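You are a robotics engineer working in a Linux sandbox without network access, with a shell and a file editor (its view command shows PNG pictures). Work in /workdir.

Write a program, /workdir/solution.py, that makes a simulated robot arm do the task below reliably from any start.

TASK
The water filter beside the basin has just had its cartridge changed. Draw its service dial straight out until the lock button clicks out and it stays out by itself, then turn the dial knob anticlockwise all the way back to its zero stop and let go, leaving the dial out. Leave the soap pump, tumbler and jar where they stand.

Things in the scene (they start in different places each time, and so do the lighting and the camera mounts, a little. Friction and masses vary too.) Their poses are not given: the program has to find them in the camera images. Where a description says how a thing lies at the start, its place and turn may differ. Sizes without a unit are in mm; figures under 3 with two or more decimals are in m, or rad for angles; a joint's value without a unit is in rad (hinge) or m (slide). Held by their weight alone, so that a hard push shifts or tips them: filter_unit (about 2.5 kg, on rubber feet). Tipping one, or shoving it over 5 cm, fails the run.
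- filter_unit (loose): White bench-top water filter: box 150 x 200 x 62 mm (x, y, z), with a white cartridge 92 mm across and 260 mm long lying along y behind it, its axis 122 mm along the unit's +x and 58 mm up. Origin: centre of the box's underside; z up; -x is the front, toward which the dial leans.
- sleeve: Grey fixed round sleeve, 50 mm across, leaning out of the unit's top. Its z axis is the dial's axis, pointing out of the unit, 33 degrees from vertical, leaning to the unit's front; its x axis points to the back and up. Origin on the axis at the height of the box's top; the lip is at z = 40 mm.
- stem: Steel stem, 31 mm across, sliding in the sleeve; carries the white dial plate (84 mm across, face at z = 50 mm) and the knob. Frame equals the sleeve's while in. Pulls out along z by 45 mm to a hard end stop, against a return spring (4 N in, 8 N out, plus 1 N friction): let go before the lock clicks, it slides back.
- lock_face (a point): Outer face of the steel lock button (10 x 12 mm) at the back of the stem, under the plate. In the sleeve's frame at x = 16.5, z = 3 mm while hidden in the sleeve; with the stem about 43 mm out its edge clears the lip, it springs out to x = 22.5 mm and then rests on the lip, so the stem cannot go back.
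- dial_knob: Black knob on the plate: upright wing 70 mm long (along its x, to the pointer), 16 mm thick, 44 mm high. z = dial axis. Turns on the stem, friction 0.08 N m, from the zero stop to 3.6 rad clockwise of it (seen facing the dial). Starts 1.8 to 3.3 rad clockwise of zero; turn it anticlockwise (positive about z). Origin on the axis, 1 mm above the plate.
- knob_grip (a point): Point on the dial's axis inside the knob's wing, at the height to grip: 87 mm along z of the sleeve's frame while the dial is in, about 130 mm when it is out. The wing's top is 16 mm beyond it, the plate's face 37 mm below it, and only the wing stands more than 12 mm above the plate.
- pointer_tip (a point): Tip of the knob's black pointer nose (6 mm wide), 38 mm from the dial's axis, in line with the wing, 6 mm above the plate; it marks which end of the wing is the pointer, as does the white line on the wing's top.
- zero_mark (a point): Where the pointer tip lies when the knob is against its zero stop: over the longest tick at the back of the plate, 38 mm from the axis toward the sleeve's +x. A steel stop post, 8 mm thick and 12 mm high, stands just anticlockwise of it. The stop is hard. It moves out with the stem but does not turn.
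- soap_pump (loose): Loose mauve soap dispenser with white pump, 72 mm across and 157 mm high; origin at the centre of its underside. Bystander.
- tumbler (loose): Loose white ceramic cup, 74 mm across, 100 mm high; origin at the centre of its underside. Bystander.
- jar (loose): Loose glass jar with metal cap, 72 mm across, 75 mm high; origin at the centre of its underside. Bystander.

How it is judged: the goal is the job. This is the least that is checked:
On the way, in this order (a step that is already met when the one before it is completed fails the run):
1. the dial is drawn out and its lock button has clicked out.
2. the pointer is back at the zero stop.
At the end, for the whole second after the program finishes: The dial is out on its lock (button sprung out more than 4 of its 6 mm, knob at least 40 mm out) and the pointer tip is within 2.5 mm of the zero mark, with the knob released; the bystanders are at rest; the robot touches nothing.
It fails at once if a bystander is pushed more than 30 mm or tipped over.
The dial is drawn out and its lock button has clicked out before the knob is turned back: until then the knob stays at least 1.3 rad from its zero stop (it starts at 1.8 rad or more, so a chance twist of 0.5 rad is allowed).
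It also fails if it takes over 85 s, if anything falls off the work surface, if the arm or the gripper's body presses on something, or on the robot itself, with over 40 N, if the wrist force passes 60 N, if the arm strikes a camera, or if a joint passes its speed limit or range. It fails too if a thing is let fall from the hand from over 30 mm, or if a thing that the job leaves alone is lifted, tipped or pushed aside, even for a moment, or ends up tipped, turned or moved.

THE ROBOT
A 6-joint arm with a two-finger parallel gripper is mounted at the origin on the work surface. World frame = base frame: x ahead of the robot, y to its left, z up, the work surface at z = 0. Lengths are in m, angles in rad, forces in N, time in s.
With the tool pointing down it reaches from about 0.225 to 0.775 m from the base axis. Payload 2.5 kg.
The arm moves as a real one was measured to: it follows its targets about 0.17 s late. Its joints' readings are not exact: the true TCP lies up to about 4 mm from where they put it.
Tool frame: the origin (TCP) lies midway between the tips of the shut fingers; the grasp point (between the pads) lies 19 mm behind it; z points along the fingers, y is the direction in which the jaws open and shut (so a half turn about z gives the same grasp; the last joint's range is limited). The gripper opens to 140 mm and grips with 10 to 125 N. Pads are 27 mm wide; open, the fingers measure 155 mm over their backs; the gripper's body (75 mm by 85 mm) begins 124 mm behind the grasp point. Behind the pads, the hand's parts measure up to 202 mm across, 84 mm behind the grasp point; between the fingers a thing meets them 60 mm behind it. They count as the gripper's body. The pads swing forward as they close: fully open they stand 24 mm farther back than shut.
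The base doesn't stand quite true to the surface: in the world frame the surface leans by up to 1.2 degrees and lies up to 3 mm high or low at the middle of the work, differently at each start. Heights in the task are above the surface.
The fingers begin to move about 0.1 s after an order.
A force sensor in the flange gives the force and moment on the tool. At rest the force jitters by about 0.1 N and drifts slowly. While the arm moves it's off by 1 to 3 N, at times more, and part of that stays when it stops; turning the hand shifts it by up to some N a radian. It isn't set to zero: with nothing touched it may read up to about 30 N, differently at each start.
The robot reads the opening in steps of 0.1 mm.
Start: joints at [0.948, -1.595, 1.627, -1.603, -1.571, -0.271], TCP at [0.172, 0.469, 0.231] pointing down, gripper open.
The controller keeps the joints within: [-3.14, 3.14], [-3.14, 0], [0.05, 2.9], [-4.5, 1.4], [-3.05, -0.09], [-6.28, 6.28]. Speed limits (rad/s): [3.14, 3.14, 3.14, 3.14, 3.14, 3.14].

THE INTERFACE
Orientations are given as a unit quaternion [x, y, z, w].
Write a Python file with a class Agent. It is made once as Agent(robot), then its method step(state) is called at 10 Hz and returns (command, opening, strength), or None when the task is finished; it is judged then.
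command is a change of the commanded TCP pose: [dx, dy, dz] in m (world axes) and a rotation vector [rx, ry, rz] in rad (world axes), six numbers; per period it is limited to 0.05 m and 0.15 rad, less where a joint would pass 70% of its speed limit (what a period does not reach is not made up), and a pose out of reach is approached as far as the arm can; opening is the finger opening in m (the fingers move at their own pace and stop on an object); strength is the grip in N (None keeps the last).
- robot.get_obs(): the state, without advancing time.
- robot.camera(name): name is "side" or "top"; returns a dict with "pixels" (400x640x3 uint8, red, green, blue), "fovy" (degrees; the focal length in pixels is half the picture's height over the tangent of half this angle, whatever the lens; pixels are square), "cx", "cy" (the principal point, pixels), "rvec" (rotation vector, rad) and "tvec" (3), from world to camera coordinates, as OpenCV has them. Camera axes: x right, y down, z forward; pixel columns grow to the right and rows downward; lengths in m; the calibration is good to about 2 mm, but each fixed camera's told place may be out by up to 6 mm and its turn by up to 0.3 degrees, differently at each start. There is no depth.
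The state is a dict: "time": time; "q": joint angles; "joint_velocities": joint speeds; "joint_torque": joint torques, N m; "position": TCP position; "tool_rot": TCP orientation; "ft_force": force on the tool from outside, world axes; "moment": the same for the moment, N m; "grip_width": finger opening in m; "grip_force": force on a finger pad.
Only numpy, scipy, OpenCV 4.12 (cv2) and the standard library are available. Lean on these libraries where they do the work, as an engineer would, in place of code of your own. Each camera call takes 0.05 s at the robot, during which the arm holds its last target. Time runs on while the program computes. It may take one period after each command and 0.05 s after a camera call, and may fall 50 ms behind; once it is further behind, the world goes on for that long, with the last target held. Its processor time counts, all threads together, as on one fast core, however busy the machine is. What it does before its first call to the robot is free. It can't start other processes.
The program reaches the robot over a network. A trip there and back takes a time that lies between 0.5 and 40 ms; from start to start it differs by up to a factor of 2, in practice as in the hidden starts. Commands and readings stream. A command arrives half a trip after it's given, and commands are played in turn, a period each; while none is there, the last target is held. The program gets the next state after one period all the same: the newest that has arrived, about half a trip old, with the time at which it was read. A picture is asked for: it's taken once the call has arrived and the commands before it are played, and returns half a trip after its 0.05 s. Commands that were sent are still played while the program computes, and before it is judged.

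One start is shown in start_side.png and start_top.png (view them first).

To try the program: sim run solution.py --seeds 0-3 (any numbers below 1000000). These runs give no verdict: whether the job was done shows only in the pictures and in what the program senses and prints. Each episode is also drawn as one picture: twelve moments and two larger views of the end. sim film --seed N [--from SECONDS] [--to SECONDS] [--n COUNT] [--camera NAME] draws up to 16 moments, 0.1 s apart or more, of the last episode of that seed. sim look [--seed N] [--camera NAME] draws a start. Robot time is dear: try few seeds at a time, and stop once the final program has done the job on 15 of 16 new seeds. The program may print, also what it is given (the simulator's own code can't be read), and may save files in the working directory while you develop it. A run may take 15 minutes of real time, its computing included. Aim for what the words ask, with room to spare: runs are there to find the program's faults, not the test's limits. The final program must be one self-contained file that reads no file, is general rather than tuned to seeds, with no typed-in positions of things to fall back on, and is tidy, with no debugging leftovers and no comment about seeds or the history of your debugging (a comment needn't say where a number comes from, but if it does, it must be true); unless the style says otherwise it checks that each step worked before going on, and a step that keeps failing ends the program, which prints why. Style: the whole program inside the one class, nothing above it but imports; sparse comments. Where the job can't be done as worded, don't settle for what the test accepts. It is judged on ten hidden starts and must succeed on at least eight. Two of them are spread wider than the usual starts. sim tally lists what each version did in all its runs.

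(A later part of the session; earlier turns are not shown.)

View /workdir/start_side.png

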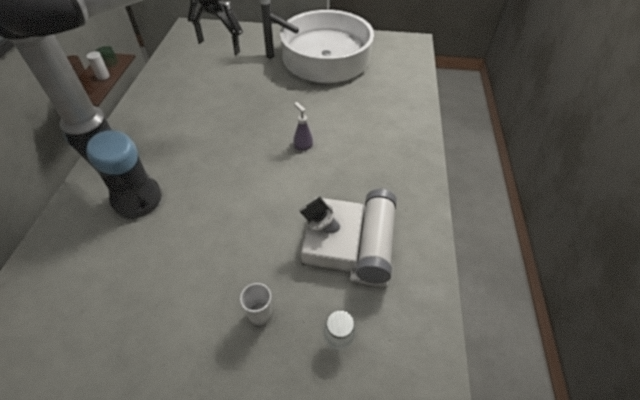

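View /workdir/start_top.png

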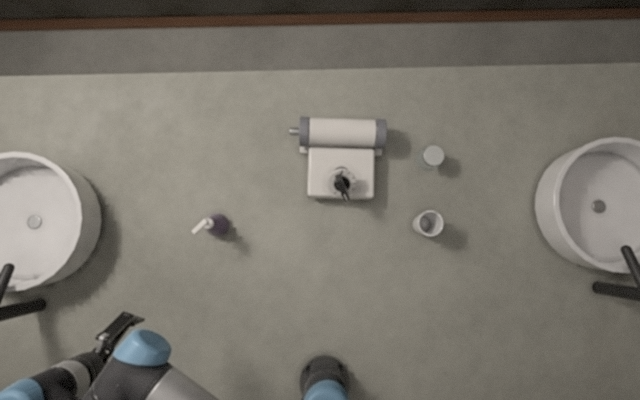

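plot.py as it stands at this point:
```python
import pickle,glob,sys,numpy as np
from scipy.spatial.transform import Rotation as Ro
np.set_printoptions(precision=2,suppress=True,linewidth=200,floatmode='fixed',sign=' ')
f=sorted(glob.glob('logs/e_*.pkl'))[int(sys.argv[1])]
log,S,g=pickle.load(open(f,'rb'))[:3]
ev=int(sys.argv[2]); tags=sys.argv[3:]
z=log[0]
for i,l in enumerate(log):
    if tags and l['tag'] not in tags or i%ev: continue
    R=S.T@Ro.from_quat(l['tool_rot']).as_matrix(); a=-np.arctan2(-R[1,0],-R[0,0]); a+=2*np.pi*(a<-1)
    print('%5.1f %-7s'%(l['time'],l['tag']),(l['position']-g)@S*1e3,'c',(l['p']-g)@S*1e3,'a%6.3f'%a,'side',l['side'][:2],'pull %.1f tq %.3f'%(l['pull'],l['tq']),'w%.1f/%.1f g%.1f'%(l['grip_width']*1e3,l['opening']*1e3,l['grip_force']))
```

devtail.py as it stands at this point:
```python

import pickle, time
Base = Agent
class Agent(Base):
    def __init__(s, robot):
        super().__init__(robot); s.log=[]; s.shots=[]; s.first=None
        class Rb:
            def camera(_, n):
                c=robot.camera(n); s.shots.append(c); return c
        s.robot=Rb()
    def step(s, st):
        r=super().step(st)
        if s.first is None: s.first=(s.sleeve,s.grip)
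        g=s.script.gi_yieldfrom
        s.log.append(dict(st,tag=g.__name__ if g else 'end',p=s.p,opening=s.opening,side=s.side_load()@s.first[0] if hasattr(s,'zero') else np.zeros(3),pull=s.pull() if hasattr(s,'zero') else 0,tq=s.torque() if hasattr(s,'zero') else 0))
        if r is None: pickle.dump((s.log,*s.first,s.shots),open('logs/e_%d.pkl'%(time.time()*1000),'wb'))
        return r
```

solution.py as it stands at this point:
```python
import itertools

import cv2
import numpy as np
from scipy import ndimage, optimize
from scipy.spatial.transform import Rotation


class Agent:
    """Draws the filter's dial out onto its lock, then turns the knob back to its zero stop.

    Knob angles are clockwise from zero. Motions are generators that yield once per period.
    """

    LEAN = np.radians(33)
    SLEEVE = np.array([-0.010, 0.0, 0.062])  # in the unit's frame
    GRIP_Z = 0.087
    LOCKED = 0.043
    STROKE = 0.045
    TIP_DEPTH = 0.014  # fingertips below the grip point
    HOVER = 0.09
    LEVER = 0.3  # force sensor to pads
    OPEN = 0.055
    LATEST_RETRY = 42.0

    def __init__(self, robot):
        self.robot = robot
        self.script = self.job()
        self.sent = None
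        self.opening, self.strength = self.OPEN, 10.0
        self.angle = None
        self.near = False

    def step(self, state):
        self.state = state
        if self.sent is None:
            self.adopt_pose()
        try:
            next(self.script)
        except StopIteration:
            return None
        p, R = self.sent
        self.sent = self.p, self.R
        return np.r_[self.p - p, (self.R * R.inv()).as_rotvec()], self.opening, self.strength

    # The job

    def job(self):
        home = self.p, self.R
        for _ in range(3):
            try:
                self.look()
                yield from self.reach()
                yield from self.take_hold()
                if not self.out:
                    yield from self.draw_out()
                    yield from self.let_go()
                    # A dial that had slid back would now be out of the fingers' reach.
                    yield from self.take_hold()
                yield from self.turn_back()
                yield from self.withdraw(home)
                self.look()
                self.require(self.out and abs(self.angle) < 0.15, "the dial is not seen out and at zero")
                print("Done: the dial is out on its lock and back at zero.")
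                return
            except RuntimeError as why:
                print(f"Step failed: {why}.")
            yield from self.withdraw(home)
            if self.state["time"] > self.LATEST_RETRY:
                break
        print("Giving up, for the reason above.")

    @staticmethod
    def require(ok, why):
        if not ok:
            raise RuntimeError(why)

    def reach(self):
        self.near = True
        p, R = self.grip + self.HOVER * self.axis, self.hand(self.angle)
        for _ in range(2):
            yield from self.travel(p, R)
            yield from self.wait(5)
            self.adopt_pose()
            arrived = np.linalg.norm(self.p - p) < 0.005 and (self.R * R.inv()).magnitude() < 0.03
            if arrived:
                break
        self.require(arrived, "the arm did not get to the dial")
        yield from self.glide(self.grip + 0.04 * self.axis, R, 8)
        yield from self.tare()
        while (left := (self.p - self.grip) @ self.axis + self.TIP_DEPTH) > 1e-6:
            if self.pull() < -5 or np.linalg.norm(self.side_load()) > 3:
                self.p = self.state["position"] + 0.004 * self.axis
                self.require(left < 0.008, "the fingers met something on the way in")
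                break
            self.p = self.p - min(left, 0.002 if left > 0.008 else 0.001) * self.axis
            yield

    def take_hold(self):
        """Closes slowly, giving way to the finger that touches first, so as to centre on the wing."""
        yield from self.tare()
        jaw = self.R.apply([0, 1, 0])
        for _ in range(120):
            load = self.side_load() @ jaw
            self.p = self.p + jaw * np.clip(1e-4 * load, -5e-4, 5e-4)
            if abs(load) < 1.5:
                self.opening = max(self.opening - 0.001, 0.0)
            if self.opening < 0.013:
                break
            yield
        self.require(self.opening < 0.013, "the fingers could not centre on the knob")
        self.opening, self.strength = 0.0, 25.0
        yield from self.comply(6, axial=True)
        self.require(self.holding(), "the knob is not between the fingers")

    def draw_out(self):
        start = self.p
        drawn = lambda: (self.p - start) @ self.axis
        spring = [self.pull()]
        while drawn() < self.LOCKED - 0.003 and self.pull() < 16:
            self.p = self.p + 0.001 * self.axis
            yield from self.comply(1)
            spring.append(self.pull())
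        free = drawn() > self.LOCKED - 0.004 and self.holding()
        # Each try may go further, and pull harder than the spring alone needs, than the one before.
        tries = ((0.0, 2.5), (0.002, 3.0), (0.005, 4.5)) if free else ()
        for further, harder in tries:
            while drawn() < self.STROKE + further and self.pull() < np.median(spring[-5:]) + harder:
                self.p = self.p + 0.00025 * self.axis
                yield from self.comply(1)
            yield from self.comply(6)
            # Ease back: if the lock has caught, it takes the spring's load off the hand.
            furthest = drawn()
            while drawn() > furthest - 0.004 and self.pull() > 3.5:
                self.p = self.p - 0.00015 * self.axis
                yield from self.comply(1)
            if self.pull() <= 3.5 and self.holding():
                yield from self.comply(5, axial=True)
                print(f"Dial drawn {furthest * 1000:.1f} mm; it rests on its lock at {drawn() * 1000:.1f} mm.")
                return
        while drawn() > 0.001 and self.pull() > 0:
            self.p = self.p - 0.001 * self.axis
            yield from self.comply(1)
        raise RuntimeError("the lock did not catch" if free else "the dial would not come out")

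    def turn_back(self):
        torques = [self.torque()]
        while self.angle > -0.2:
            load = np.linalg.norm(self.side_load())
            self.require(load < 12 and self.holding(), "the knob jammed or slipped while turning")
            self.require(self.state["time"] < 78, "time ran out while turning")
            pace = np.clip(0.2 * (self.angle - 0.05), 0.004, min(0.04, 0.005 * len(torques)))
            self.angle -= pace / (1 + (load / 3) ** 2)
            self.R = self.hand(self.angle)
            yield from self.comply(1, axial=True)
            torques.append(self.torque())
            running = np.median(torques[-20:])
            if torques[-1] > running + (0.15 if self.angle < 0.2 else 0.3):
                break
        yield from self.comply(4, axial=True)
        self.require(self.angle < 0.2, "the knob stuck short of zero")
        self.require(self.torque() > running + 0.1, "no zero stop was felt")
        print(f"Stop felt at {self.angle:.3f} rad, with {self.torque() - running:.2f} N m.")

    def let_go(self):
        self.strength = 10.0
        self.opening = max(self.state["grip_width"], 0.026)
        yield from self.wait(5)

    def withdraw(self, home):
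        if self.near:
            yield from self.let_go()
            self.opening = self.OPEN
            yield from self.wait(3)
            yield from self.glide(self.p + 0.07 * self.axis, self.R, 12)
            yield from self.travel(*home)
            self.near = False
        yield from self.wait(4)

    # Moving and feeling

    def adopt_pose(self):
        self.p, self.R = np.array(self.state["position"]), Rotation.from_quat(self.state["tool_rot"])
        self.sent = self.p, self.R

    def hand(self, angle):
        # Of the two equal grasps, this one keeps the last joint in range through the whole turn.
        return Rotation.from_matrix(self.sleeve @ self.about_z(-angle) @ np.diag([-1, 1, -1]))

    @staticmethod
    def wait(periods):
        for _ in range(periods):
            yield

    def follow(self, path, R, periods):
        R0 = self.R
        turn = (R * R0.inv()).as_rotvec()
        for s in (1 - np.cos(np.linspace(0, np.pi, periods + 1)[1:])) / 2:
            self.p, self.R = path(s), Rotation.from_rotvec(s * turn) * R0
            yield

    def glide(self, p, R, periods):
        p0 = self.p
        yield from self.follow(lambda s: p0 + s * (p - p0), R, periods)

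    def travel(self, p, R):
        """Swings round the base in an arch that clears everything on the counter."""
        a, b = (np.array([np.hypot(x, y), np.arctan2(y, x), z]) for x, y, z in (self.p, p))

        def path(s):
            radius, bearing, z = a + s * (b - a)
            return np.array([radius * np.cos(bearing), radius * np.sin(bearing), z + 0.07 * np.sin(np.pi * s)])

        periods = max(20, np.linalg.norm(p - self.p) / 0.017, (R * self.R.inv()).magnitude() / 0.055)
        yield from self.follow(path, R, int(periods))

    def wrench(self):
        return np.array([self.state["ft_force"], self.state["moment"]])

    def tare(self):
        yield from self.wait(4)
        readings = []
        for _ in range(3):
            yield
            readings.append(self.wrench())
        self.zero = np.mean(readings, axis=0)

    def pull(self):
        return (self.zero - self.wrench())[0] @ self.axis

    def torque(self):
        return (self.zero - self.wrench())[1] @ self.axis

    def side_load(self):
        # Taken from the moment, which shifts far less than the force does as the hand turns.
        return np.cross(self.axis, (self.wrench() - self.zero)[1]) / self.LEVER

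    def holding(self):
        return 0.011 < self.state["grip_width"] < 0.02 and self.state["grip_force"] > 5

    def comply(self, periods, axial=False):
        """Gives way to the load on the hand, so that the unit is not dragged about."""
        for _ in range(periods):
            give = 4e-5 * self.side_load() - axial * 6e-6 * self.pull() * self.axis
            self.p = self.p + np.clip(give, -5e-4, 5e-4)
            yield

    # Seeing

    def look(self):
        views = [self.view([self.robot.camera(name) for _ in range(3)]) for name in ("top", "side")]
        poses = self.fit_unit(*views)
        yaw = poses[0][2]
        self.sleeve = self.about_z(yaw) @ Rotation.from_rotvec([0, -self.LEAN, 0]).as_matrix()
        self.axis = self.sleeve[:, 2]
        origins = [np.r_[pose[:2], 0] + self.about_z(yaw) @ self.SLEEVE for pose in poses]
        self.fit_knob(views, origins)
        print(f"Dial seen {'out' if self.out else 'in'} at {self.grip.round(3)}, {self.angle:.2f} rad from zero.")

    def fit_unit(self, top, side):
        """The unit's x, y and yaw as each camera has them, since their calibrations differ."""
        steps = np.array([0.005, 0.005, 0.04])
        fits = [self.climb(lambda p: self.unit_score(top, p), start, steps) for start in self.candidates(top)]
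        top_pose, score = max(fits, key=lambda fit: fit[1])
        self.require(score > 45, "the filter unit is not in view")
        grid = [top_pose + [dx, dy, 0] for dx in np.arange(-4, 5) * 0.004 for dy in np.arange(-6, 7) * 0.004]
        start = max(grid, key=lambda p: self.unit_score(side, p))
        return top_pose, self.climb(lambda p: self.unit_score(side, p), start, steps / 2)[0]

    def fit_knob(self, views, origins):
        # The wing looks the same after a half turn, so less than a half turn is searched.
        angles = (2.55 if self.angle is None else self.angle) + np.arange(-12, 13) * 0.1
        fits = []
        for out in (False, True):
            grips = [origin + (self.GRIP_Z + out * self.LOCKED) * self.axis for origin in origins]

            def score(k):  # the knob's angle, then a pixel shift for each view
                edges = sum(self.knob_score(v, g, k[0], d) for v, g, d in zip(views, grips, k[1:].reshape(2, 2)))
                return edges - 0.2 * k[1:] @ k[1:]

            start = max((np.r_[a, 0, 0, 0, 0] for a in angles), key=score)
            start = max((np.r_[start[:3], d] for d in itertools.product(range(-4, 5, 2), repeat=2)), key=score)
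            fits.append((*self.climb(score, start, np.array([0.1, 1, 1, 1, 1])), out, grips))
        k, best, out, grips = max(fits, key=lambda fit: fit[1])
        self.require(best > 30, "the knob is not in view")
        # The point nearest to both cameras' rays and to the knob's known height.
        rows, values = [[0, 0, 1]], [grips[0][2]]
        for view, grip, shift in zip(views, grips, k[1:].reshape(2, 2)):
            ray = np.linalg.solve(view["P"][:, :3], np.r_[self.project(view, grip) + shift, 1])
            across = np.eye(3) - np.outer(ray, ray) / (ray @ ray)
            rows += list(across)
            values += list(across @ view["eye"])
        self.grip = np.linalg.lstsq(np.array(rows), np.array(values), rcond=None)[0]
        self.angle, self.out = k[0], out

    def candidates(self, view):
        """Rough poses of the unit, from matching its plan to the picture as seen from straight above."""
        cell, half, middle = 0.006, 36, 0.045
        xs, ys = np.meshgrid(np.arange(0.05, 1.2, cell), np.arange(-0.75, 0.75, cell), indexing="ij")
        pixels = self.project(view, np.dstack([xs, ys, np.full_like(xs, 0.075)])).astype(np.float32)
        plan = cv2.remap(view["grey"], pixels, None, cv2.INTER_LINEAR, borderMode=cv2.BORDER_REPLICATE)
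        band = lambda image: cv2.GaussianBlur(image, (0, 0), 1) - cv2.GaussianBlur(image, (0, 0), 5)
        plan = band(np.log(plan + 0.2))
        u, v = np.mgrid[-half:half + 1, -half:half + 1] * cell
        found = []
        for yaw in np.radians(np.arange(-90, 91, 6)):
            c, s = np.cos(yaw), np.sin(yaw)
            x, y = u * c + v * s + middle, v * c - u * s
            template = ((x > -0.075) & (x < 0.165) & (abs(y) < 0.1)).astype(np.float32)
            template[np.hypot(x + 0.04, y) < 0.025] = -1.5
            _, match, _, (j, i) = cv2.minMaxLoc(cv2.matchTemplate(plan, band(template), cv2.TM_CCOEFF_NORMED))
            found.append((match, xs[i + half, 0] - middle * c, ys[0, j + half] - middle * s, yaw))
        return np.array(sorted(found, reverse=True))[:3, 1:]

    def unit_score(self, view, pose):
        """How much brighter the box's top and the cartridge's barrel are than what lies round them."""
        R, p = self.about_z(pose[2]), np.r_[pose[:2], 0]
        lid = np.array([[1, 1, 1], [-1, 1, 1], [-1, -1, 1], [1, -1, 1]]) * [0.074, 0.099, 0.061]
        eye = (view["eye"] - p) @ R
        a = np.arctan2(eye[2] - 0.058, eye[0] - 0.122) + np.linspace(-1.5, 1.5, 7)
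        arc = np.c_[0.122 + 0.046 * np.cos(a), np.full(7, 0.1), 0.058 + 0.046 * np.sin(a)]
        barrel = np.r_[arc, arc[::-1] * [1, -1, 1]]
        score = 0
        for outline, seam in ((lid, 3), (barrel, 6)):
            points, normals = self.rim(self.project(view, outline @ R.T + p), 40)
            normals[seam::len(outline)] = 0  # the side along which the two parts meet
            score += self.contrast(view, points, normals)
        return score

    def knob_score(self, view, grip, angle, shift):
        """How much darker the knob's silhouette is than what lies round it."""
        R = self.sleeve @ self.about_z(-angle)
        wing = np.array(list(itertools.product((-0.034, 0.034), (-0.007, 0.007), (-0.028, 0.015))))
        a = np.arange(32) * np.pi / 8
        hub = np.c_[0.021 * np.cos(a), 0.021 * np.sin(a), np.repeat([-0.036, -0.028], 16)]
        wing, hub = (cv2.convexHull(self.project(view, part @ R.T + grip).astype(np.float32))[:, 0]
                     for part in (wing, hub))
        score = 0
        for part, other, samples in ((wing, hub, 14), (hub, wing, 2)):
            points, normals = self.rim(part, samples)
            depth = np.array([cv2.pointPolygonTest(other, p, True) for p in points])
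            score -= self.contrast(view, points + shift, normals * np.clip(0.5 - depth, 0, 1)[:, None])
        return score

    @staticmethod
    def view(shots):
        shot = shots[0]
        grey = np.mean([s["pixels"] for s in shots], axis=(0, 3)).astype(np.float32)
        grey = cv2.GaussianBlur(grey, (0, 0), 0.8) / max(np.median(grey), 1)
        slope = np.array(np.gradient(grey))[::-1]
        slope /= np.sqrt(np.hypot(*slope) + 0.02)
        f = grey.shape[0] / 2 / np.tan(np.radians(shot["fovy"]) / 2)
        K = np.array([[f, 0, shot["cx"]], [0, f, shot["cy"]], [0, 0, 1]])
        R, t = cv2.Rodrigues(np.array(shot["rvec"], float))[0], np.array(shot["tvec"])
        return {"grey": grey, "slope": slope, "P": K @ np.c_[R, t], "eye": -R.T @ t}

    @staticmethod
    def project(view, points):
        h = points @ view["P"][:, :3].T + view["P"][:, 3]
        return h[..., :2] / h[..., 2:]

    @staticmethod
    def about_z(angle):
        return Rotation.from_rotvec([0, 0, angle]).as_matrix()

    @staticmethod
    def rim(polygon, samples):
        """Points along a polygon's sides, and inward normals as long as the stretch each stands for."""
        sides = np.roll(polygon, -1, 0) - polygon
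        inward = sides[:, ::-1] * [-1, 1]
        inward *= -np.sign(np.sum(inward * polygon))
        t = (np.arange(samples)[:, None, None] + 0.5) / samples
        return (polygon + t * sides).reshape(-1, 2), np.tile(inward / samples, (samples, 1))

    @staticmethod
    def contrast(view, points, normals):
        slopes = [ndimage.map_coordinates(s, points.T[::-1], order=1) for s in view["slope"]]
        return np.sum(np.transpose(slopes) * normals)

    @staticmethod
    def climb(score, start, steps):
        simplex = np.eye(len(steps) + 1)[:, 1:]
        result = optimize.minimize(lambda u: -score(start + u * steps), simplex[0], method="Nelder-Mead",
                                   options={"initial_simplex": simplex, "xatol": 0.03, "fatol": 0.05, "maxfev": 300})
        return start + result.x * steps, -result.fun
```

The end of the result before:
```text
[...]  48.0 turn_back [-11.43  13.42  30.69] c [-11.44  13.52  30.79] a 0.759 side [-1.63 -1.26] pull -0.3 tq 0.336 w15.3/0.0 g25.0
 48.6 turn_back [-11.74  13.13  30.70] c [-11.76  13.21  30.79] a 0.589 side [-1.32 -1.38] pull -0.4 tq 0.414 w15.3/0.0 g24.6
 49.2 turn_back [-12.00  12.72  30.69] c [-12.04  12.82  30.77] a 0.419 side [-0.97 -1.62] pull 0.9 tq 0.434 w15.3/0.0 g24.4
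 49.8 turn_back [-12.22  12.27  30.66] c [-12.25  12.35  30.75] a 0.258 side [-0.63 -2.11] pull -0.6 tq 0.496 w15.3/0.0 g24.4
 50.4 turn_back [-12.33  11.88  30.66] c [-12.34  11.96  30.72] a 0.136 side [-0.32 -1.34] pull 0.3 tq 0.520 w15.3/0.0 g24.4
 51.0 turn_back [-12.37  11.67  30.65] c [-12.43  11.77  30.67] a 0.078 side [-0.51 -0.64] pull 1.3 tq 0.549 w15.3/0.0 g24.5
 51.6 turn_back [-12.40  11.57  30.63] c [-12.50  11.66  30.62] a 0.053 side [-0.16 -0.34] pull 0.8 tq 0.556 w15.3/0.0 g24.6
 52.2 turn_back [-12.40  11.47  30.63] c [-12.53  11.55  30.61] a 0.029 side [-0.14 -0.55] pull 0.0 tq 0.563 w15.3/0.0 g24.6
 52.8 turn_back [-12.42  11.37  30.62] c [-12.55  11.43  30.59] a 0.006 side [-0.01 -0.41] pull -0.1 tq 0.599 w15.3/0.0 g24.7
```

```bash
cd /workdir; python3 plot.py -1 1 withdraw | head -8; cat > p2.py <<'E'
import pickle,glob,sys,numpy as np
np.set_printoptions(precision=2,suppress=True,linewidth=200,floatmode='fixed',sign=' ')
log,S,g=pickle.load(open(sorted(glob.glob('logs/e_*.pkl'))[int(sys.argv[1])],'rb'))[:3]
z=[l for l in log if l['tag']=='take_hold'][7]
for l in [l for l in log if l['tag']=='draw_out'][:70:4]:
    print(round(l['time'],1),(l['position']-g)@S*1e3,(l['ft_force']-z['ft_force'])@S,l['side'][:2],'%.2f'%l['tq'])
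print(log[0]['moment'],log[-1]['moment'],log[0]['ft_force'])
E
python3 p2.py -1; python3 p2.py -2; sim tally
```

```text
 53.3 withdraw [-12.43  11.29  30.61] c [-12.58  11.37  30.59] a-0.004 side [-0.12 -0.16] pull 0.5 tq 0.939 w15.3/26.0 g26.1
 53.4 withdraw [-12.44  11.28  30.61] c [-12.58  11.37  30.59] a-0.004 side [-0.07 -0.11] pull 0.2 tq 0.946 w15.3/26.0 g26.1
 53.5 withdraw [-12.58  11.32  30.57] c [-12.58  11.37  30.59] a-0.004 side [-1.02 -0.26] pull -0.2 tq 0.497 w26.0/26.0 g0.0
 53.6 withdraw [-12.58  11.35  30.58] c [-12.58  11.37  30.59] a-0.004 side [-0.97 -0.23] pull -0.2 tq 0.502 w26.0/26.0 g0.0
 53.7 withdraw [-12.59  11.35  30.58] c [-12.58  11.37  30.59] a-0.004 side [-0.99 -0.27] pull -0.3 tq 0.480 w26.0/26.0 g0.0
 53.8 withdraw [-12.59  11.35  30.58] c [-12.58  11.37  30.59] a-0.004 side [-0.98 -0.30] pull -0.6 tq 0.479 w26.0/55.0 g0.0
 53.9 withdraw [-12.59  11.36  30.58] c [-12.58  11.37  30.59] a-0.004 side [-1.00 -0.31] pull -0.3 tq 0.488 w26.0/55.0 g0.0
 54.0 withdraw [-12.59  11.35  30.58] c [-12.58  11.37  30.59] a-0.004 side [-1.00 -0.32] pull -0.6 tq 0.483 w46.2/55.0 g0.0
17.6 [ -4.26  10.77 -13.92] [-0.51 -2.36 -0.17] [ 0.16  0.26] -0.10
18.0 [ -4.44  10.75 -11.76] [ 1.78 -1.70 -8.73] [ 2.26  0.68] -0.10
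18.4 [-4.35 10.72 -7.89] [ 0.16 -1.98 -8.63] [ 1.02 -0.23] -0.08
18.8 [-4.30 10.65 -3.96] [ 0.27 -2.90 -8.66] [ 0.52 -0.62] -0.09
19.2 [-4.28 10.54  0.01] [-0.35 -2.50 -8.76] [ 0.27 -0.52] -0.09
19.6 [-4.26 10.45  3.99] [ 0.49 -2.67 -9.64] [ 0.47 -0.57] -0.05
20.0 [-4.31 10.46  7.95] [-0.51 -2.38 -9.98] [-0.09  0.05] -0.08
20.4 [-4.40 10.50 11.92] [-1.11 -1.69 -9.89] [-0.45  0.30] -0.06
20.8 [-4.55 10.56 15.87] [ -0.83  -1.98 -10.56] [-0.81  0.65] -0.05
21.2 [-4.70 10.66 19.85] [ -0.07  -1.94 -10.41] [-0.72  0.69] -0.03
21.6 [-4.91 10.79 23.81] [ -1.12  -1.22 -10.86] [-1.14  0.91] -0.01
22.0 [-5.08 10.92 26.03] [ -1.32  -1.07 -11.42] [-0.94  0.92] 0.01
22.4 [-5.19 11.02 27.07] [ -0.67  -1.06 -11.21] [-0.55  0.51] 0.01
22.8 [-5.33 11.15 27.47] [ -0.87  -1.51 -11.55] [-0.66  0.54] 0.02
23.2 [-5.37 11.22 27.46] [-1.48 -1.85 -8.97] [-1.25  0.12] 0.03
23.6 [-5.42 11.23 26.96] [-0.72 -2.27 -8.01] [-0.78 -0.12] 0.00
24.0 [-5.44 11.19 26.40] [-0.55 -2.47 -8.25] [-0.21 -0.36] -0.01
24.4 [-5.45 11.18 25.82] [-0.94 -2.63 -8.06] [-0.10 -0.03] -0.00
[-0.40 -0.12  0.26] [-0.46 -0.11  0.33] [ 1.04 -6.53 -1.37]
15.6 [  0.33   5.08 -13.86] [ 0.32  0.59  0.12] [ 0.57  0.08] -0.07
16.0 [  0.22   5.10 -11.82] [ 1.61  1.95 -8.36] [ 2.91  1.49] -0.06
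16.4 [ 0.37  5.18 -7.99] [ 0.26  0.52 -8.52] [ 1.34  0.40] -0.06
16.8 [ 0.44  5.21 -4.07] [-0.36  0.81 -8.92] [ 0.71  0.17] -0.06
17.2 [ 0.49  5.22 -0.11] [-0.42  0.40 -9.09] [ 0.51  0.06] -0.05
17.6 [ 0.53  5.23  3.85] [-0.16  1.37 -9.67] [ 0.48  0.14] -0.05
18.0 [ 0.57  5.23  7.82] [ -0.20   1.37 -10.22] [ 0.43  0.09] -0.04
18.4 [  0.60   5.24  11.80] [  0.14   0.09 -10.79] [ 0.47  0.02] -0.07
18.8 [  0.64   5.24  15.77] [ -1.00   0.74 -10.14] [ 0.34  0.02] -0.05
19.2 [  0.68   5.25  19.75] [ -0.67   0.97 -11.11] [ 0.35  0.10] -0.04
19.6 [  0.71   5.25  23.72] [ -0.51   1.51 -11.45] [ 0.37  0.16] -0.05
20.0 [  0.76   5.26  26.65] [ -0.54   1.02 -11.03] [ 0.24  0.07] -0.05
20.4 [  0.80   5.27  27.69] [ -0.59   1.11 -11.13] [ 0.37  0.06] -0.05
20.8 [  0.82   5.28  28.67] [ -1.15   0.93 -11.27] [ 0.21  0.03] -0.04
21.2 [  0.84   5.27  29.69] [ -1.49   0.88 -10.26] [ 0.06 -0.06] -0.05
21.6 [  0.84   5.28  30.55] [ -0.90   0.89 -10.26] [ 0.10  0.09] -0.05
22.0 [  0.84   5.28  30.60] [ -1.23   1.04 -10.22] [ 0.13 -0.00] -0.04
22.4 [  0.88   5.23  30.31] [-1.42  0.63 -8.19] [-0.64 -0.53] -0.06
[-0.00  0.22 -0.07] [ 0.01  0.21 -0.07] [-7.25 -0.87 -2.04]
version 1, cap.py: 4 runs, on seeds 0-3; peak wrist force 0 N, highest fall 0 mm, largest shift of a thing to be left alone 0 mm
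version 2, cap.py: 12 runs, on seeds 4-15; peak wrist force 0 N, highest fall 0 mm, largest shift of a thing to be left alone 0 mm
version 3, exp.py: 1 runs, on seeds 0; peak wrist force 13 N, highest fall 0 mm, largest shift of a thing to be left alone 0 mm
version 4, dev.py: 4 runs, on seeds 1-4; peak wrist force 11 N, highest fall 0 mm, largest shift of a thing to be left alone 0 mm
version 5, dev.py: 1 runs, on seeds 5; peak wrist force 11 N, highest fall 0 mm, largest shift of a thing to be left alone 0 mm
The program as it stands hasn't run.
```

```bash
cd /workdir; python3 - <<'E'
s=open('solution.py').read()
old=s[s.index("    def turn_back"):s.index("    def let_go")]
s=s.replace(old,'''    def turn_back(self):
        history = [(self.angle, self.torque())]
        while self.angle > -0.2:
            load = np.linalg.norm(self.side_load())
            self.require(load < 12 and self.holding(), "the knob jammed or slipped while turning")
            self.require(self.state["time"] < self.LATEST_TURN, "time ran out while turning")
            pace = np.clip(0.2 * (self.angle - 0.05), 0.004, min(0.04, 0.005 * len(history)))
            self.angle -= pace / (1 + (load / 3) ** 2)
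            self.R = self.hand(self.angle)
            yield from self.comply(1, axial=True)
            angle_before, torque_before = np.median(history[-15:], axis=0)
            rise = self.torque() - torque_before - self.TORQUE_DRIFT * (angle_before - self.angle)
            if rise > (0.15 if self.angle < 0.2 else 0.3):
                break
            history.append((self.angle, self.torque()))
        yield from self.comply(4, axial=True)
        pressed = self.torque()
        yield from self.let_go()
        pressed -= self.torque()
        self.require(self.angle < 0.2, "the knob stuck short of zero")
        self.require(pressed > 0.2, "no zero stop was felt")
        print(f"Stop felt at {self.angle:.3f} rad, with {pressed:.2f} N m.")

''')
s=s.replace("    LATEST_RETRY = 42.0\n","    TORQUE_DRIFT = 0.6  # allowance for the sensor, per radian turned\n    LATEST_RETRY = 42.0\n    LATEST_TURN = 75.0\n")
s=s.replace('''            give = 4e-5 * self.side_load() - axial * 6e-6 * self.pull() * self.axis
''','''            # Leaning a pull toward the unit's back lessens the drag on its feet.
            lean = 0.2 * max(self.pull(), 0) * self.sleeve[:, 0]
            give = 4e-5 * (self.side_load() + lean) - axial * 6e-6 * self.pull() * self.axis
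''')
s=s.replace('''            yield from self.let_go()
            self.opening = self.OPEN
            yield from self.wait(3)
''','''            self.opening = self.OPEN
            yield from self.wait(5)
''')
s=s.replace('''        self.strength = 10.0
        self.opening = max(self.state["grip_width"], 0.026)
''','''        self.opening, self.strength = 0.026, 10.0
''').replace('''            self.opening = self.OPEN
''','''            self.opening, self.strength = self.OPEN, 10.0
''')
open('solution.py','w').write(s)
d=open('dev.py').read()
open('dev.py','w').write(s+d[d.index('\nimport pickle, time'):])
E
sim run dev.py --seeds 5; python3 endv.py 1; python3 p2.py -1
```

```text
seed 5: ran (61.48 s, 0.49 s of it while the program computed)
  peaks (forces smoothed over 0.04 s; joint_speed as a share of its limit): {'wrist_N': 12.21, 'joint_speed': 0.43}
  printed:
    Dial seen in at [0.505 0.083 0.135], 2.59 rad from zero.
    Dial drawn 47.1 mm; it rests on its lock at 44.1 mm.
    Stop felt at -0.007 rad, with 0.55 N m.
    Dial seen out at [0.482 0.09  0.171], 0.03 rad from zero.
    Done: the dial is out on its lock and back at zero.
seed 5 drawn, picture: /workdir/pics/film_23_5.png
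1 run
start 2.59 end 0.029 unit moved [[-1.5, 1.9, -13.1], [-1.9, 1.4, -8.5]] max side 5.1 pull -4.7..13.5 q6 [-3.01 -0.21] off [-12.1  11.5  30.3]
17.6 [ -4.26  10.77 -13.92] [-0.51 -2.36 -0.17] [ 0.16  0.26] -0.10
18.0 [ -4.42  10.76 -11.77] [ 1.48 -1.72 -8.69] [ 1.95  0.66] -0.10
18.4 [-4.27 10.72 -7.97] [-0.94 -2.01 -8.60] [-0.16 -0.26] -0.07
18.8 [-4.19 10.64 -4.06] [-1.16 -2.91 -8.65] [-1.02 -0.63] -0.08
19.2 [-4.16 10.54 -0.10] [-1.93 -2.50 -8.76] [-1.42 -0.53] -0.08
19.6 [-4.14 10.45  3.87] [-1.14 -2.67 -9.62] [-1.28 -0.58] -0.05
20.0 [-4.16 10.44  7.83] [-2.12 -2.50 -9.95] [-1.82 -0.07] -0.08
20.4 [-4.19 10.47 11.80] [-2.74 -1.70 -9.84] [-2.20  0.29] -0.05
20.8 [-4.25 10.53 15.77] [ -2.32  -2.10 -10.57] [-2.27  0.51] -0.02
21.2 [-4.38 10.62 19.72] [ -1.85  -2.05 -10.42] [-2.62  0.60] -0.04
21.6 [-4.48 10.73 23.70] [ -2.61  -1.32 -10.89] [-2.63  0.80] 0.01
22.0 [-4.61 10.87 25.90] [ -3.10  -1.15 -11.43] [-2.82  0.87] 0.00
22.4 [-4.66 11.00 26.93] [ -2.78  -0.69 -11.19] [-2.69  0.90] 0.05
22.8 [-4.76 11.12 27.33] [ -3.14  -1.42 -11.36] [-3.06  0.63] 0.03
23.2 [-4.79 11.20 27.30] [-3.62 -1.70 -9.10] [-3.53  0.20] 0.03
23.6 [-4.84 11.21 26.82] [-2.70 -2.17 -8.10] [-2.88 -0.05] -0.00
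24.0 [-4.89 11.18 26.27] [-2.27 -2.35 -8.30] [-2.04 -0.25] -0.01
24.4 [-4.91 11.16 25.70] [-2.50 -2.68 -8.13] [-1.76 -0.12] -0.01
[-0.40 -0.12  0.26] [-0.42 -0.14  0.29] [ 1.04 -6.53 -1.37]
```

```bash
cd /workdir; sim run solution.py --seeds 100-103 | grep -v drawn,; sed -n 1,175p solution.py
```

```text
seed 100: ran (49.75 s, 0.45 s of it while the program computed)
  peaks (forces smoothed over 0.04 s; joint_speed as a share of its limit): {'wrist_N': 11.0, 'joint_speed': 0.4}
  printed:
    Dial seen in at [ 0.605 -0.007  0.135], 2.59 rad from zero.
    Dial drawn 45.2 mm; it rests on its lock at 43.2 mm.
    Stop felt at -0.016 rad, with 0.48 N m.
    Dial seen out at [0.584 0.002 0.171], 0.05 rad from zero.
    Done: the dial is out on its lock and back at zero.
seed 101: ran (49.63 s, 0.52 s of it while the program computed)
  peaks (forces smoothed over 0.04 s; joint_speed as a share of its limit): {'wrist_N': 11.16, 'joint_speed': 0.51}
  printed:
    Dial seen in at [ 0.527 -0.099  0.133], 2.35 rad from zero.
    Dial drawn 45.0 mm; it rests on its lock at 43.0 mm.
    Stop felt at -0.020 rad, with 0.46 N m.
    Dial seen out at [ 0.504 -0.101  0.169], -0.00 rad from zero.
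    Done: the dial is out on its lock and back at zero.
seed 102: ran (46.19 s, 0.52 s of it while the program computed)
  peaks (forces smoothed over 0.04 s; joint_speed as a share of its limit): {'wrist_N': 11.14, 'joint_speed': 0.43}
  printed:
    Dial seen in at [ 0.605 -0.079  0.131], 2.72 rad from zero.
    Dial drawn 45.0 mm; it rests on its lock at 43.1 mm.
    Stop felt at -0.009 rad, with 0.52 N m.
    Dial seen out at [ 0.582 -0.076  0.167], 0.02 rad from zero.
    Done: the dial is out on its lock and back at zero.
seed 103: ran (49.63 s, 0.52 s of it while the program computed)
  peaks (forces smoothed over 0.04 s; joint_speed as a share of its limit): {'wrist_N': 10.97, 'joint_speed': 0.5}
  printed:
    Dial seen in at [ 0.561 -0.155  0.135], 3.12 rad from zero.
    Dial drawn 45.0 mm; it rests on its lock at 43.1 mm.
    Stop felt at -0.026 rad, with 0.54 N m.
    Dial seen out at [ 0.538 -0.161  0.171], -0.06 rad from zero.
    Done: the dial is out on its lock and back at zero.
4 run
import itertools

import cv2
import numpy as np
from scipy import ndimage, optimize
from scipy.spatial.transform import Rotation


class Agent:
    """Draws the filter's dial out onto its lock, then turns the knob back to its zero stop.

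    Knob angles are clockwise from zero. Motions are generators that yield once per period.
    """

    LEAN = np.radians(33)
    SLEEVE = np.array([-0.010, 0.0, 0.062])  # in the unit's frame
    GRIP_Z = 0.087
    LOCKED = 0.043
    STROKE = 0.045
    TIP_DEPTH = 0.014  # fingertips below the grip point
    HOVER = 0.09
    LEVER = 0.3  # force sensor to pads
    OPEN = 0.055
    TORQUE_DRIFT = 0.6  # allowance for the sensor, per radian turned
    LATEST_RETRY = 42.0
    LATEST_TURN = 75.0

    def __init__(self, robot):
        self.robot = robot
        self.script = self.job()
        self.sent = None
        self.opening, self.strength = self.OPEN, 10.0
        self.angle = None
        self.near = False

    def step(self, state):
        self.state = state
        if self.sent is None:
            self.adopt_pose()
        try:
            next(self.script)
        except StopIteration:
            return None
        p, R = self.sent
        self.sent = self.p, self.R
        return np.r_[self.p - p, (self.R * R.inv()).as_rotvec()], self.opening, self.strength

    # The job

    def job(self):
        home = self.p, self.R
        for _ in range(3):
            try:
                self.look()
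                yield from self.reach()
                yield from self.take_hold()
                if not self.out:
                    yield from self.draw_out()
                    yield from self.let_go()
                    # A dial that had slid back would now be out of the fingers' reach.
                    yield from self.take_hold()
                yield from self.turn_back()
                yield from self.withdraw(home)
                self.look()
                self.require(self.out and abs(self.angle) < 0.15, "the dial is not seen out and at zero")
                print("Done: the dial is out on its lock and back at zero.")
                return
            except RuntimeError as why:
                print(f"Step failed: {why}.")
            yield from self.withdraw(home)
            if self.state["time"] > self.LATEST_RETRY:
                break
        print("Giving up, for the reason above.")

    @staticmethod
    def require(ok, why):
        if not ok:
            raise RuntimeError(why)

    def reach(self):
        self.near = True
        p, R = self.grip + self.HOVER * self.axis, self.hand(self.angle)
        for _ in range(2):
            yield from self.travel(p, R)
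            yield from self.wait(5)
            self.adopt_pose()
            arrived = np.linalg.norm(self.p - p) < 0.005 and (self.R * R.inv()).magnitude() < 0.03
            if arrived:
                break
        self.require(arrived, "the arm did not get to the dial")
        yield from self.glide(self.grip + 0.04 * self.axis, R, 8)
        yield from self.tare()
        while (left := (self.p - self.grip) @ self.axis + self.TIP_DEPTH) > 1e-6:
            if self.pull() < -5 or np.linalg.norm(self.side_load()) > 3:
                self.p = self.state["position"] + 0.004 * self.axis
                self.require(left < 0.008, "the fingers met something on the way in")
                break
            self.p = self.p - min(left, 0.002 if left > 0.008 else 0.001) * self.axis
            yield

    def take_hold(self):
        """Closes slowly, giving way to the finger that touches first, so as to centre on the wing."""
        yield from self.tare()
        jaw = self.R.apply([0, 1, 0])
        for _ in range(120):
            load = self.side_load() @ jaw
            self.p = self.p + jaw * np.clip(1e-4 * load, -5e-4, 5e-4)
            if abs(load) < 1.5:
                self.opening = max(self.opening - 0.001, 0.0)
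            if self.opening < 0.013:
                break
            yield
        self.require(self.opening < 0.013, "the fingers could not centre on the knob")
        self.opening, self.strength = 0.0, 25.0
        yield from self.comply(6, axial=True)
        self.require(self.holding(), "the knob is not between the fingers")

    def draw_out(self):
        start = self.p
        drawn = lambda: (self.p - start) @ self.axis
        spring = [self.pull()]
        while drawn() < self.LOCKED - 0.003 and self.pull() < 16:
            self.p = self.p + 0.001 * self.axis
            yield from self.comply(1)
            spring.append(self.pull())
        free = drawn() > self.LOCKED - 0.004 and self.holding()
        # Each try may go further, and pull harder than the spring alone needs, than the one before.
        tries = ((0.0, 2.5), (0.002, 3.0), (0.005, 4.5)) if free else ()
        for further, harder in tries:
            while drawn() < self.STROKE + further and self.pull() < np.median(spring[-5:]) + harder:
                self.p = self.p + 0.00025 * self.axis
                yield from self.comply(1)
            yield from self.comply(6)
            # Ease back: if the lock has caught, it takes the spring's load off the hand.
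            furthest = drawn()
            while drawn() > furthest - 0.004 and self.pull() > 3.5:
                self.p = self.p - 0.00015 * self.axis
                yield from self.comply(1)
            if self.pull() <= 3.5 and self.holding():
                yield from self.comply(5, axial=True)
                print(f"Dial drawn {furthest * 1000:.1f} mm; it rests on its lock at {drawn() * 1000:.1f} mm.")
                return
        while drawn() > 0.001 and self.pull() > 0:
            self.p = self.p - 0.001 * self.axis
            yield from self.comply(1)
        raise RuntimeError("the lock did not catch" if free else "the dial would not come out")

    def turn_back(self):
        history = [(self.angle, self.torque())]
        while self.angle > -0.2:
            load = np.linalg.norm(self.side_load())
            self.require(load < 12 and self.holding(), "the knob jammed or slipped while turning")
            self.require(self.state["time"] < self.LATEST_TURN, "time ran out while turning")
            pace = np.clip(0.2 * (self.angle - 0.05), 0.004, min(0.04, 0.005 * len(history)))
            self.angle -= pace / (1 + (load / 3) ** 2)
            self.R = self.hand(self.angle)
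            yield from self.comply(1, axial=True)
            angle_before, torque_before = np.median(history[-15:], axis=0)
            rise = self.torque() - torque_before - self.TORQUE_DRIFT * (angle_before - self.angle)
            if rise > (0.15 if self.angle < 0.2 else 0.3):
                break
            history.append((self.angle, self.torque()))
        yield from self.comply(4, axial=True)
        pressed = self.torque()
        yield from self.let_go()
        pressed -= self.torque()
        self.require(self.angle < 0.2, "the knob stuck short of zero")
        self.require(pressed > 0.2, "no zero stop was felt")
        print(f"Stop felt at {self.angle:.3f} rad, with {pressed:.2f} N m.")

    def let_go(self):
        self.opening, self.strength = 0.026, 10.0
        yield from self.wait(5)

    def withdraw(self, home):
```

```bash
cd /workdir; sim run solution.py --seeds 104-109 | grep -v drawn,
```

```text
seed 104: ran (47.28 s, 0.53 s of it while the program computed)
  peaks (forces smoothed over 0.04 s; joint_speed as a share of its limit): {'wrist_N': 10.91, 'joint_speed': 0.39}
  printed:
    Dial seen in at [ 0.626 -0.011  0.134], 2.21 rad from zero.
    Dial drawn 45.2 mm; it rests on its lock at 43.2 mm.
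    Stop felt at -0.013 rad, with 0.45 N m.
    Dial seen out at [ 0.604 -0.004  0.17 ], 0.03 rad from zero.
    Done: the dial is out on its lock and back at zero.
seed 105: ran (45.87 s, 0.67 s of it while the program computed)
  peaks (forces smoothed over 0.04 s; joint_speed as a share of its limit): {'wrist_N': 11.04, 'joint_speed': 0.39}
  printed:
    Dial seen in at [0.55  0.176 0.133], 2.57 rad from zero.
    Dial drawn 45.2 mm; it rests on its lock at 43.1 mm.
    Stop felt at -0.024 rad, with 0.54 N m.
    Dial seen out at [0.527 0.177 0.169], 0.04 rad from zero.
    Done: the dial is out on its lock and back at zero.
seed 106: ran (51.38 s, 0.49 s of it while the program computed)
  peaks (forces smoothed over 0.04 s; joint_speed as a share of its limit): {'wrist_N': 11.07, 'joint_speed': 0.41}
  printed:
    Dial seen in at [ 0.619 -0.211  0.134], 2.42 rad from zero.
    Dial drawn 45.2 mm; it rests on its lock at 43.1 mm.
    Stop felt at -0.012 rad, with 0.46 N m.
    Dial seen out at [ 0.597 -0.212  0.17 ], -0.04 rad from zero.
    Done: the dial is out on its lock and back at zero.
seed 107: ran (52.78 s, 0.6 s of it while the program computed)
  peaks (forces smoothed over 0.04 s; joint_speed as a share of its limit): {'wrist_N': 11.0, 'joint_speed': 0.47}
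  printed:
    Dial seen in at [ 0.619 -0.083  0.136], 2.30 rad from zero.
    Dial drawn 45.0 mm; it rests on its lock at 43.2 mm.
    Stop felt at -0.014 rad, with 0.49 N m.
    Dial seen out at [ 0.597 -0.088  0.172], 0.04 rad from zero.
    Done: the dial is out on its lock and back at zero.
seed 108: ran (47.34 s, 0.46 s of it while the program computed)
  peaks (forces smoothed over 0.04 s; joint_speed as a share of its limit): {'wrist_N': 11.12, 'joint_speed': 0.4}
  printed:
    Dial seen in at [0.535 0.134 0.137], 2.88 rad from zero.
    Dial drawn 45.0 mm; it rests on its lock at 43.0 mm.
    Stop felt at -0.012 rad, with 0.51 N m.
    Dial seen out at [0.512 0.137 0.173], 0.06 rad from zero.
    Done: the dial is out on its lock and back at zero.
seed 109: ran (49.18 s, 0.52 s of it while the program computed)
  peaks (forces smoothed over 0.04 s; joint_speed as a share of its limit): {'wrist_N': 11.23, 'joint_speed': 0.38}
  printed:
    Dial seen in at [0.552 0.18  0.138], 1.82 rad from zero.
    Dial drawn 45.0 mm; it rests on its lock at 43.2 mm.
    Stop felt at -0.029 rad, with 0.52 N m.
    Dial seen out at [0.527 0.185 0.173], 0.08 rad from zero.
    Done: the dial is out on its lock and back at zero.
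6 run
```

```bash
cd /workdir; sim run solution.py --seeds 110-115; sim tally
```

```text
seed 110: ran (49.4 s, 0.5 s of it while the program computed)
  peaks (forces smoothed over 0.04 s; joint_speed as a share of its limit): {'wrist_N': 11.11, 'joint_speed': 0.43}
  printed:
    Dial seen in at [0.623 0.079 0.133], 2.86 rad from zero.
    Dial drawn 45.0 mm; it rests on its lock at 43.3 mm.
    Stop felt at -0.014 rad, with 0.53 N m.
    Dial seen out at [0.599 0.078 0.169], 0.03 rad from zero.
    Done: the dial is out on its lock and back at zero.
seed 111: ran (49.96 s, 0.68 s of it while the program computed)
  peaks (forces smoothed over 0.04 s; joint_speed as a share of its limit): {'wrist_N': 10.95, 'joint_speed': 0.52}
  printed:
    Dial seen in at [ 0.51  -0.102  0.137], 2.71 rad from zero.
    Dial drawn 45.0 mm; it rests on its lock at 43.0 mm.
    Stop felt at -0.026 rad, with 0.55 N m.
    Dial seen out at [ 0.487 -0.105  0.173], -0.02 rad from zero.
    Done: the dial is out on its lock and back at zero.
seed 112: ran (48.77 s, 0.57 s of it while the program computed)
  peaks (forces smoothed over 0.04 s; joint_speed as a share of its limit): {'wrist_N': 11.11, 'joint_speed': 0.37}
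  printed:
    Dial seen in at [0.508 0.171 0.131], 3.29 rad from zero.
    Dial drawn 45.0 mm; it rests on its lock at 43.0 mm.
    Stop felt at -0.015 rad, with 0.48 N m.
    Dial seen out at [0.488 0.178 0.166], 0.03 rad from zero.
    Done: the dial is out on its lock and back at zero.
seed 113: ran (46.98 s, 0.52 s of it while the program computed)
  peaks (forces smoothed over 0.04 s; joint_speed as a share of its limit): {'wrist_N': 11.03, 'joint_speed': 0.53}
  printed:
    Dial seen in at [ 0.471 -0.092  0.134], 2.97 rad from zero.
    Dial drawn 45.0 mm; it rests on its lock at 42.9 mm.
    Stop felt at -0.020 rad, with 0.52 N m.
    Dial seen out at [ 0.448 -0.094  0.171], 0.01 rad from zero.
    Done: the dial is out on its lock and back at zero.
seed 114: ran (49.96 s, 0.46 s of it while the program computed)
  peaks (forces smoothed over 0.04 s; joint_speed as a share of its limit): {'wrist_N': 11.1, 'joint_speed': 0.45}
  printed:
    Dial seen in at [ 0.602 -0.184  0.138], 3.17 rad from zero.
    Dial drawn 45.2 mm; it rests on its lock at 43.1 mm.
    Stop felt at -0.027 rad, with 0.44 N m.
    Dial seen out at [ 0.578 -0.187  0.174], -0.06 rad from zero.
    Done: the dial is out on its lock and back at zero.
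seed 115: ran (50.02 s, 0.46 s of it while the program computed)
  peaks (forces smoothed over 0.04 s; joint_speed as a share of its limit): {'wrist_N': 11.01, 'joint_speed': 0.53}
  printed:
    Dial seen in at [ 0.503 -0.11   0.133], 3.03 rad from zero.
    Dial drawn 45.2 mm; it rests on its lock at 43.0 mm.
    Stop felt at -0.022 rad, with 0.50 N m.
    Dial seen out at [ 0.48  -0.116  0.169], -0.01 rad from zero.
    Done: the dial is out on its lock and back at zero.
seed 110 drawn, picture: /workdir/pics/film_39_110.png
seed 111 drawn, picture: /workdir/pics/film_39_111.png
seed 112 drawn, picture: /workdir/pics/film_39_112.png
seed 113 drawn, picture: /workdir/pics/film_39_113.png
seed 114 drawn, picture: /workdir/pics/film_39_114.png
seed 115 drawn, picture: /workdir/pics/film_39_115.png
6 run
version 1, cap.py: 4 runs, on seeds 0-3; peak wrist force 0 N, highest fall 0 mm, largest shift of a thing to be left alone 0 mm
version 2, cap.py: 12 runs, on seeds 4-15; peak wrist force 0 N, highest fall 0 mm, largest shift of a thing to be left alone 0 mm
version 3, exp.py: 1 runs, on seeds 0; peak wrist force 13 N, highest fall 0 mm, largest shift of a thing to be left alone 0 mm
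version 4, dev.py: 4 runs, on seeds 1-4; peak wrist force 11 N, highest fall 0 mm, largest shift of a thing to be left alone 0 mm
version 5, dev.py: 1 runs, on seeds 5; peak wrist force 11 N, highest fall 0 mm, largest shift of a thing to be left alone 0 mm
version 6, dev.py: 1 runs, on seeds 5; peak wrist force 12 N, highest fall 0 mm, largest shift of a thing to be left alone 0 mm
version 7, solution.py as it stands: 16 runs, on seeds 100-115; peak wrist force 11 N, highest fall 0 mm, largest shift of a thing to be left alone 0 mm
```

```bash
cd /workdir; cp pics/film_*_109.png pics/chk.png; python3 -c "
import cv2,numpy as np
a=cv2.imread('pics/chk.png');b=a[675:]
cv2.imwrite('pics/chk.png',np.vstack([a,np.hstack([cv2.resize(b[140:290,140:290],None,fx=4,fy=4,interpolation=2),cv2.resize(b[90:240,870:1020],None,fx=4,fy=4,interpolation=2)])]))"; sed -n 175,250p solution.py
```

View /workdir/pics/chk.png

```text
    def withdraw(self, home):
        if self.near:
            self.opening, self.strength = self.OPEN, 10.0
            yield from self.wait(5)
            yield from self.glide(self.p + 0.07 * self.axis, self.R, 12)
            yield from self.travel(*home)
            self.near = False
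        yield from self.wait(4)

    # Moving and feeling

    def adopt_pose(self):
        self.p, self.R = np.array(self.state["position"]), Rotation.from_quat(self.state["tool_rot"])
        self.sent = self.p, self.R

    def hand(self, angle):
        # Of the two equal grasps, this one keeps the last joint in range through the whole turn.
        return Rotation.from_matrix(self.sleeve @ self.about_z(-angle) @ np.diag([-1, 1, -1]))

    @staticmethod
    def wait(periods):
        for _ in range(periods):
            yield

    def follow(self, path, R, periods):
        R0 = self.R
        turn = (R * R0.inv()).as_rotvec()
        for s in (1 - np.cos(np.linspace(0, np.pi, periods + 1)[1:])) / 2:
            self.p, self.R = path(s), Rotation.from_rotvec(s * turn) * R0
            yield

    def glide(self, p, R, periods):
        p0 = self.p
        yield from self.follow(lambda s: p0 + s * (p - p0), R, periods)

    def travel(self, p, R):
        """Swings round the base in an arch that clears everything on the counter."""
        a, b = (np.array([np.hypot(x, y), np.arctan2(y, x), z]) for x, y, z in (self.p, p))

        def path(s):
            radius, bearing, z = a + s * (b - a)
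            return np.array([radius * np.cos(bearing), radius * np.sin(bearing), z + 0.07 * np.sin(np.pi * s)])

        periods = max(20, np.linalg.norm(p - self.p) / 0.017, (R * self.R.inv()).magnitude() / 0.055)
        yield from self.follow(path, R, int(periods))

    def wrench(self):
        return np.array([self.state["ft_force"], self.state["moment"]])

    def tare(self):
        yield from self.wait(4)
        readings = []
        for _ in range(3):
            yield
            readings.append(self.wrench())
        self.zero = np.mean(readings, axis=0)

    def pull(self):
        return (self.zero - self.wrench())[0] @ self.axis

    def torque(self):
        return (self.zero - self.wrench())[1] @ self.axis

    def side_load(self):
        # Taken from the moment, which shifts far less than the force does as the hand turns.
        return np.cross(self.axis, (self.wrench() - self.zero)[1]) / self.LEVER

    def holding(self):
        return 0.011 < self.state["grip_width"] < 0.02 and self.state["grip_force"] > 5

    def comply(self, periods, axial=False):
        """Gives way to the load on the hand, so that the unit is not dragged about."""
        for _ in range(periods):
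            # Leaning a pull toward the unit's back lessens the drag on its feet.
            lean = 0.2 * max(self.pull(), 0) * self.sleeve[:, 0]
            give = 4e-5 * (self.side_load() + lean) - axial * 6e-6 * self.pull() * self.axis
```

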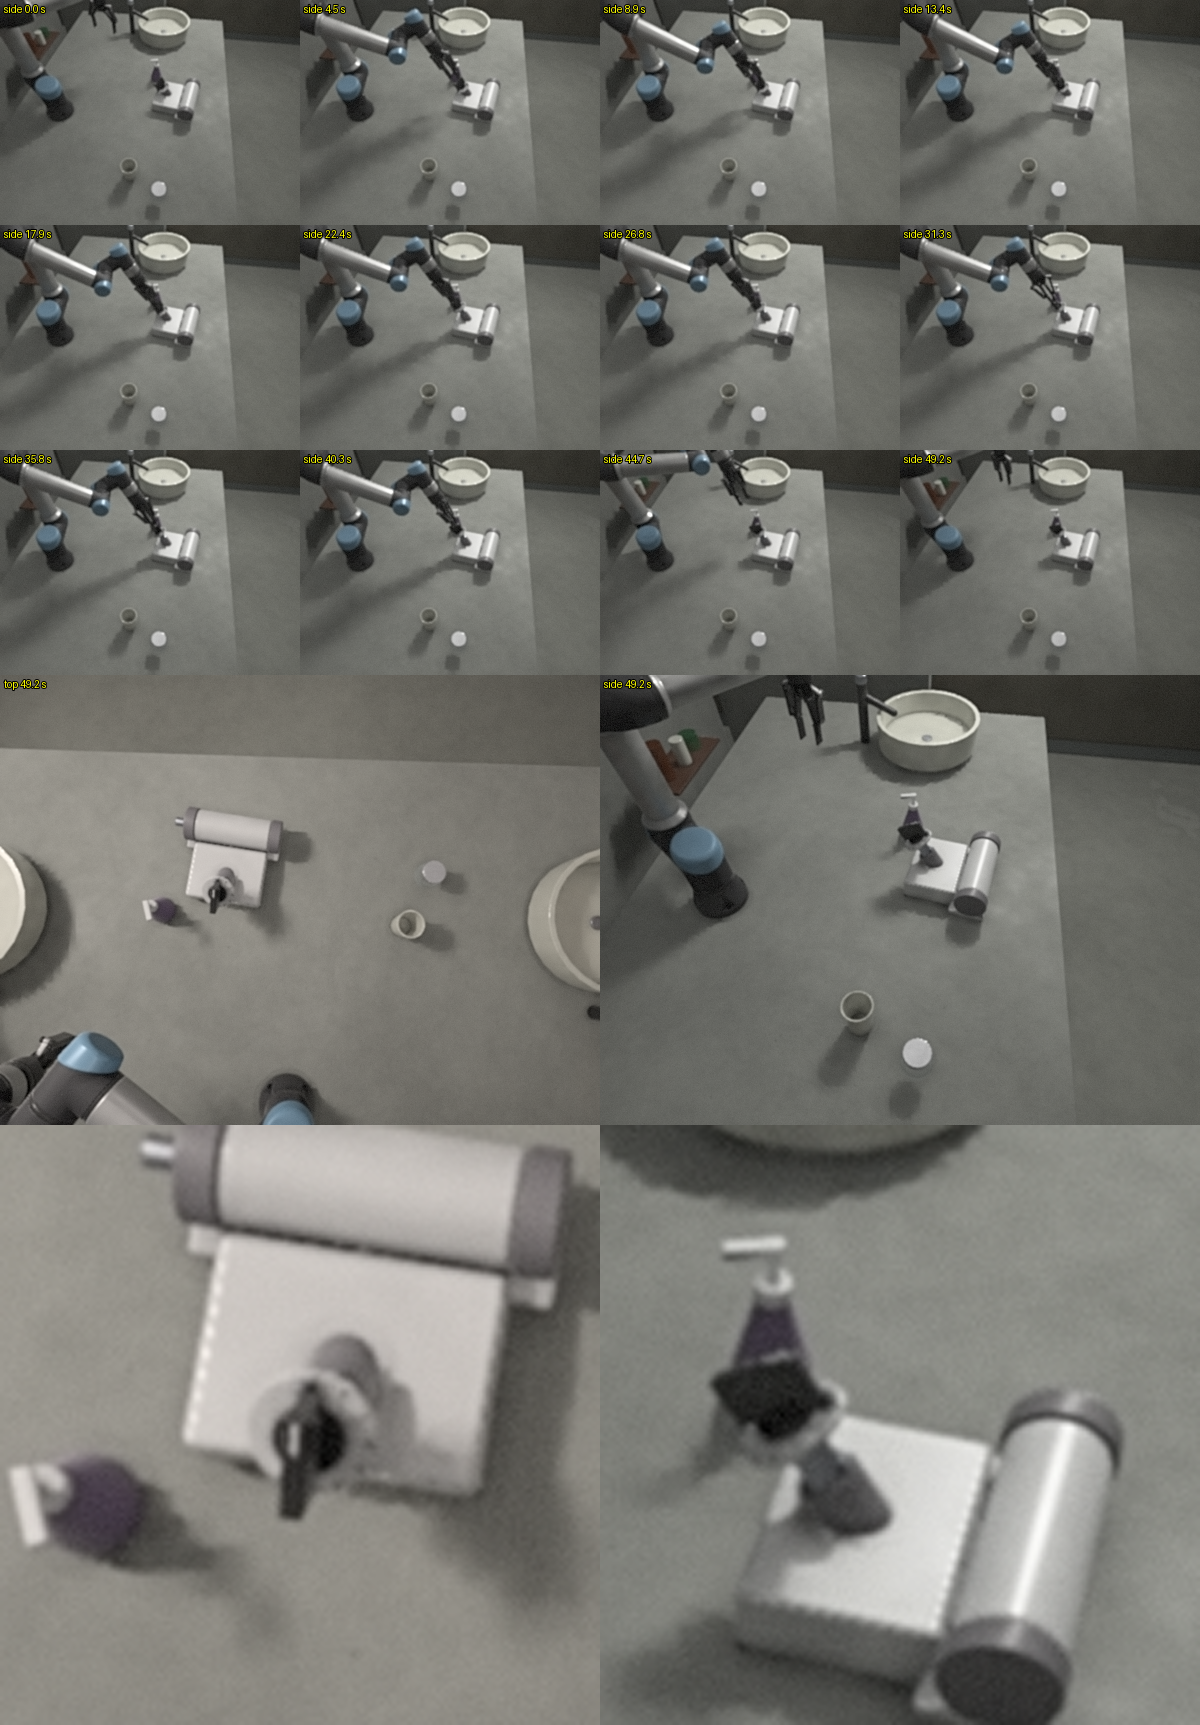

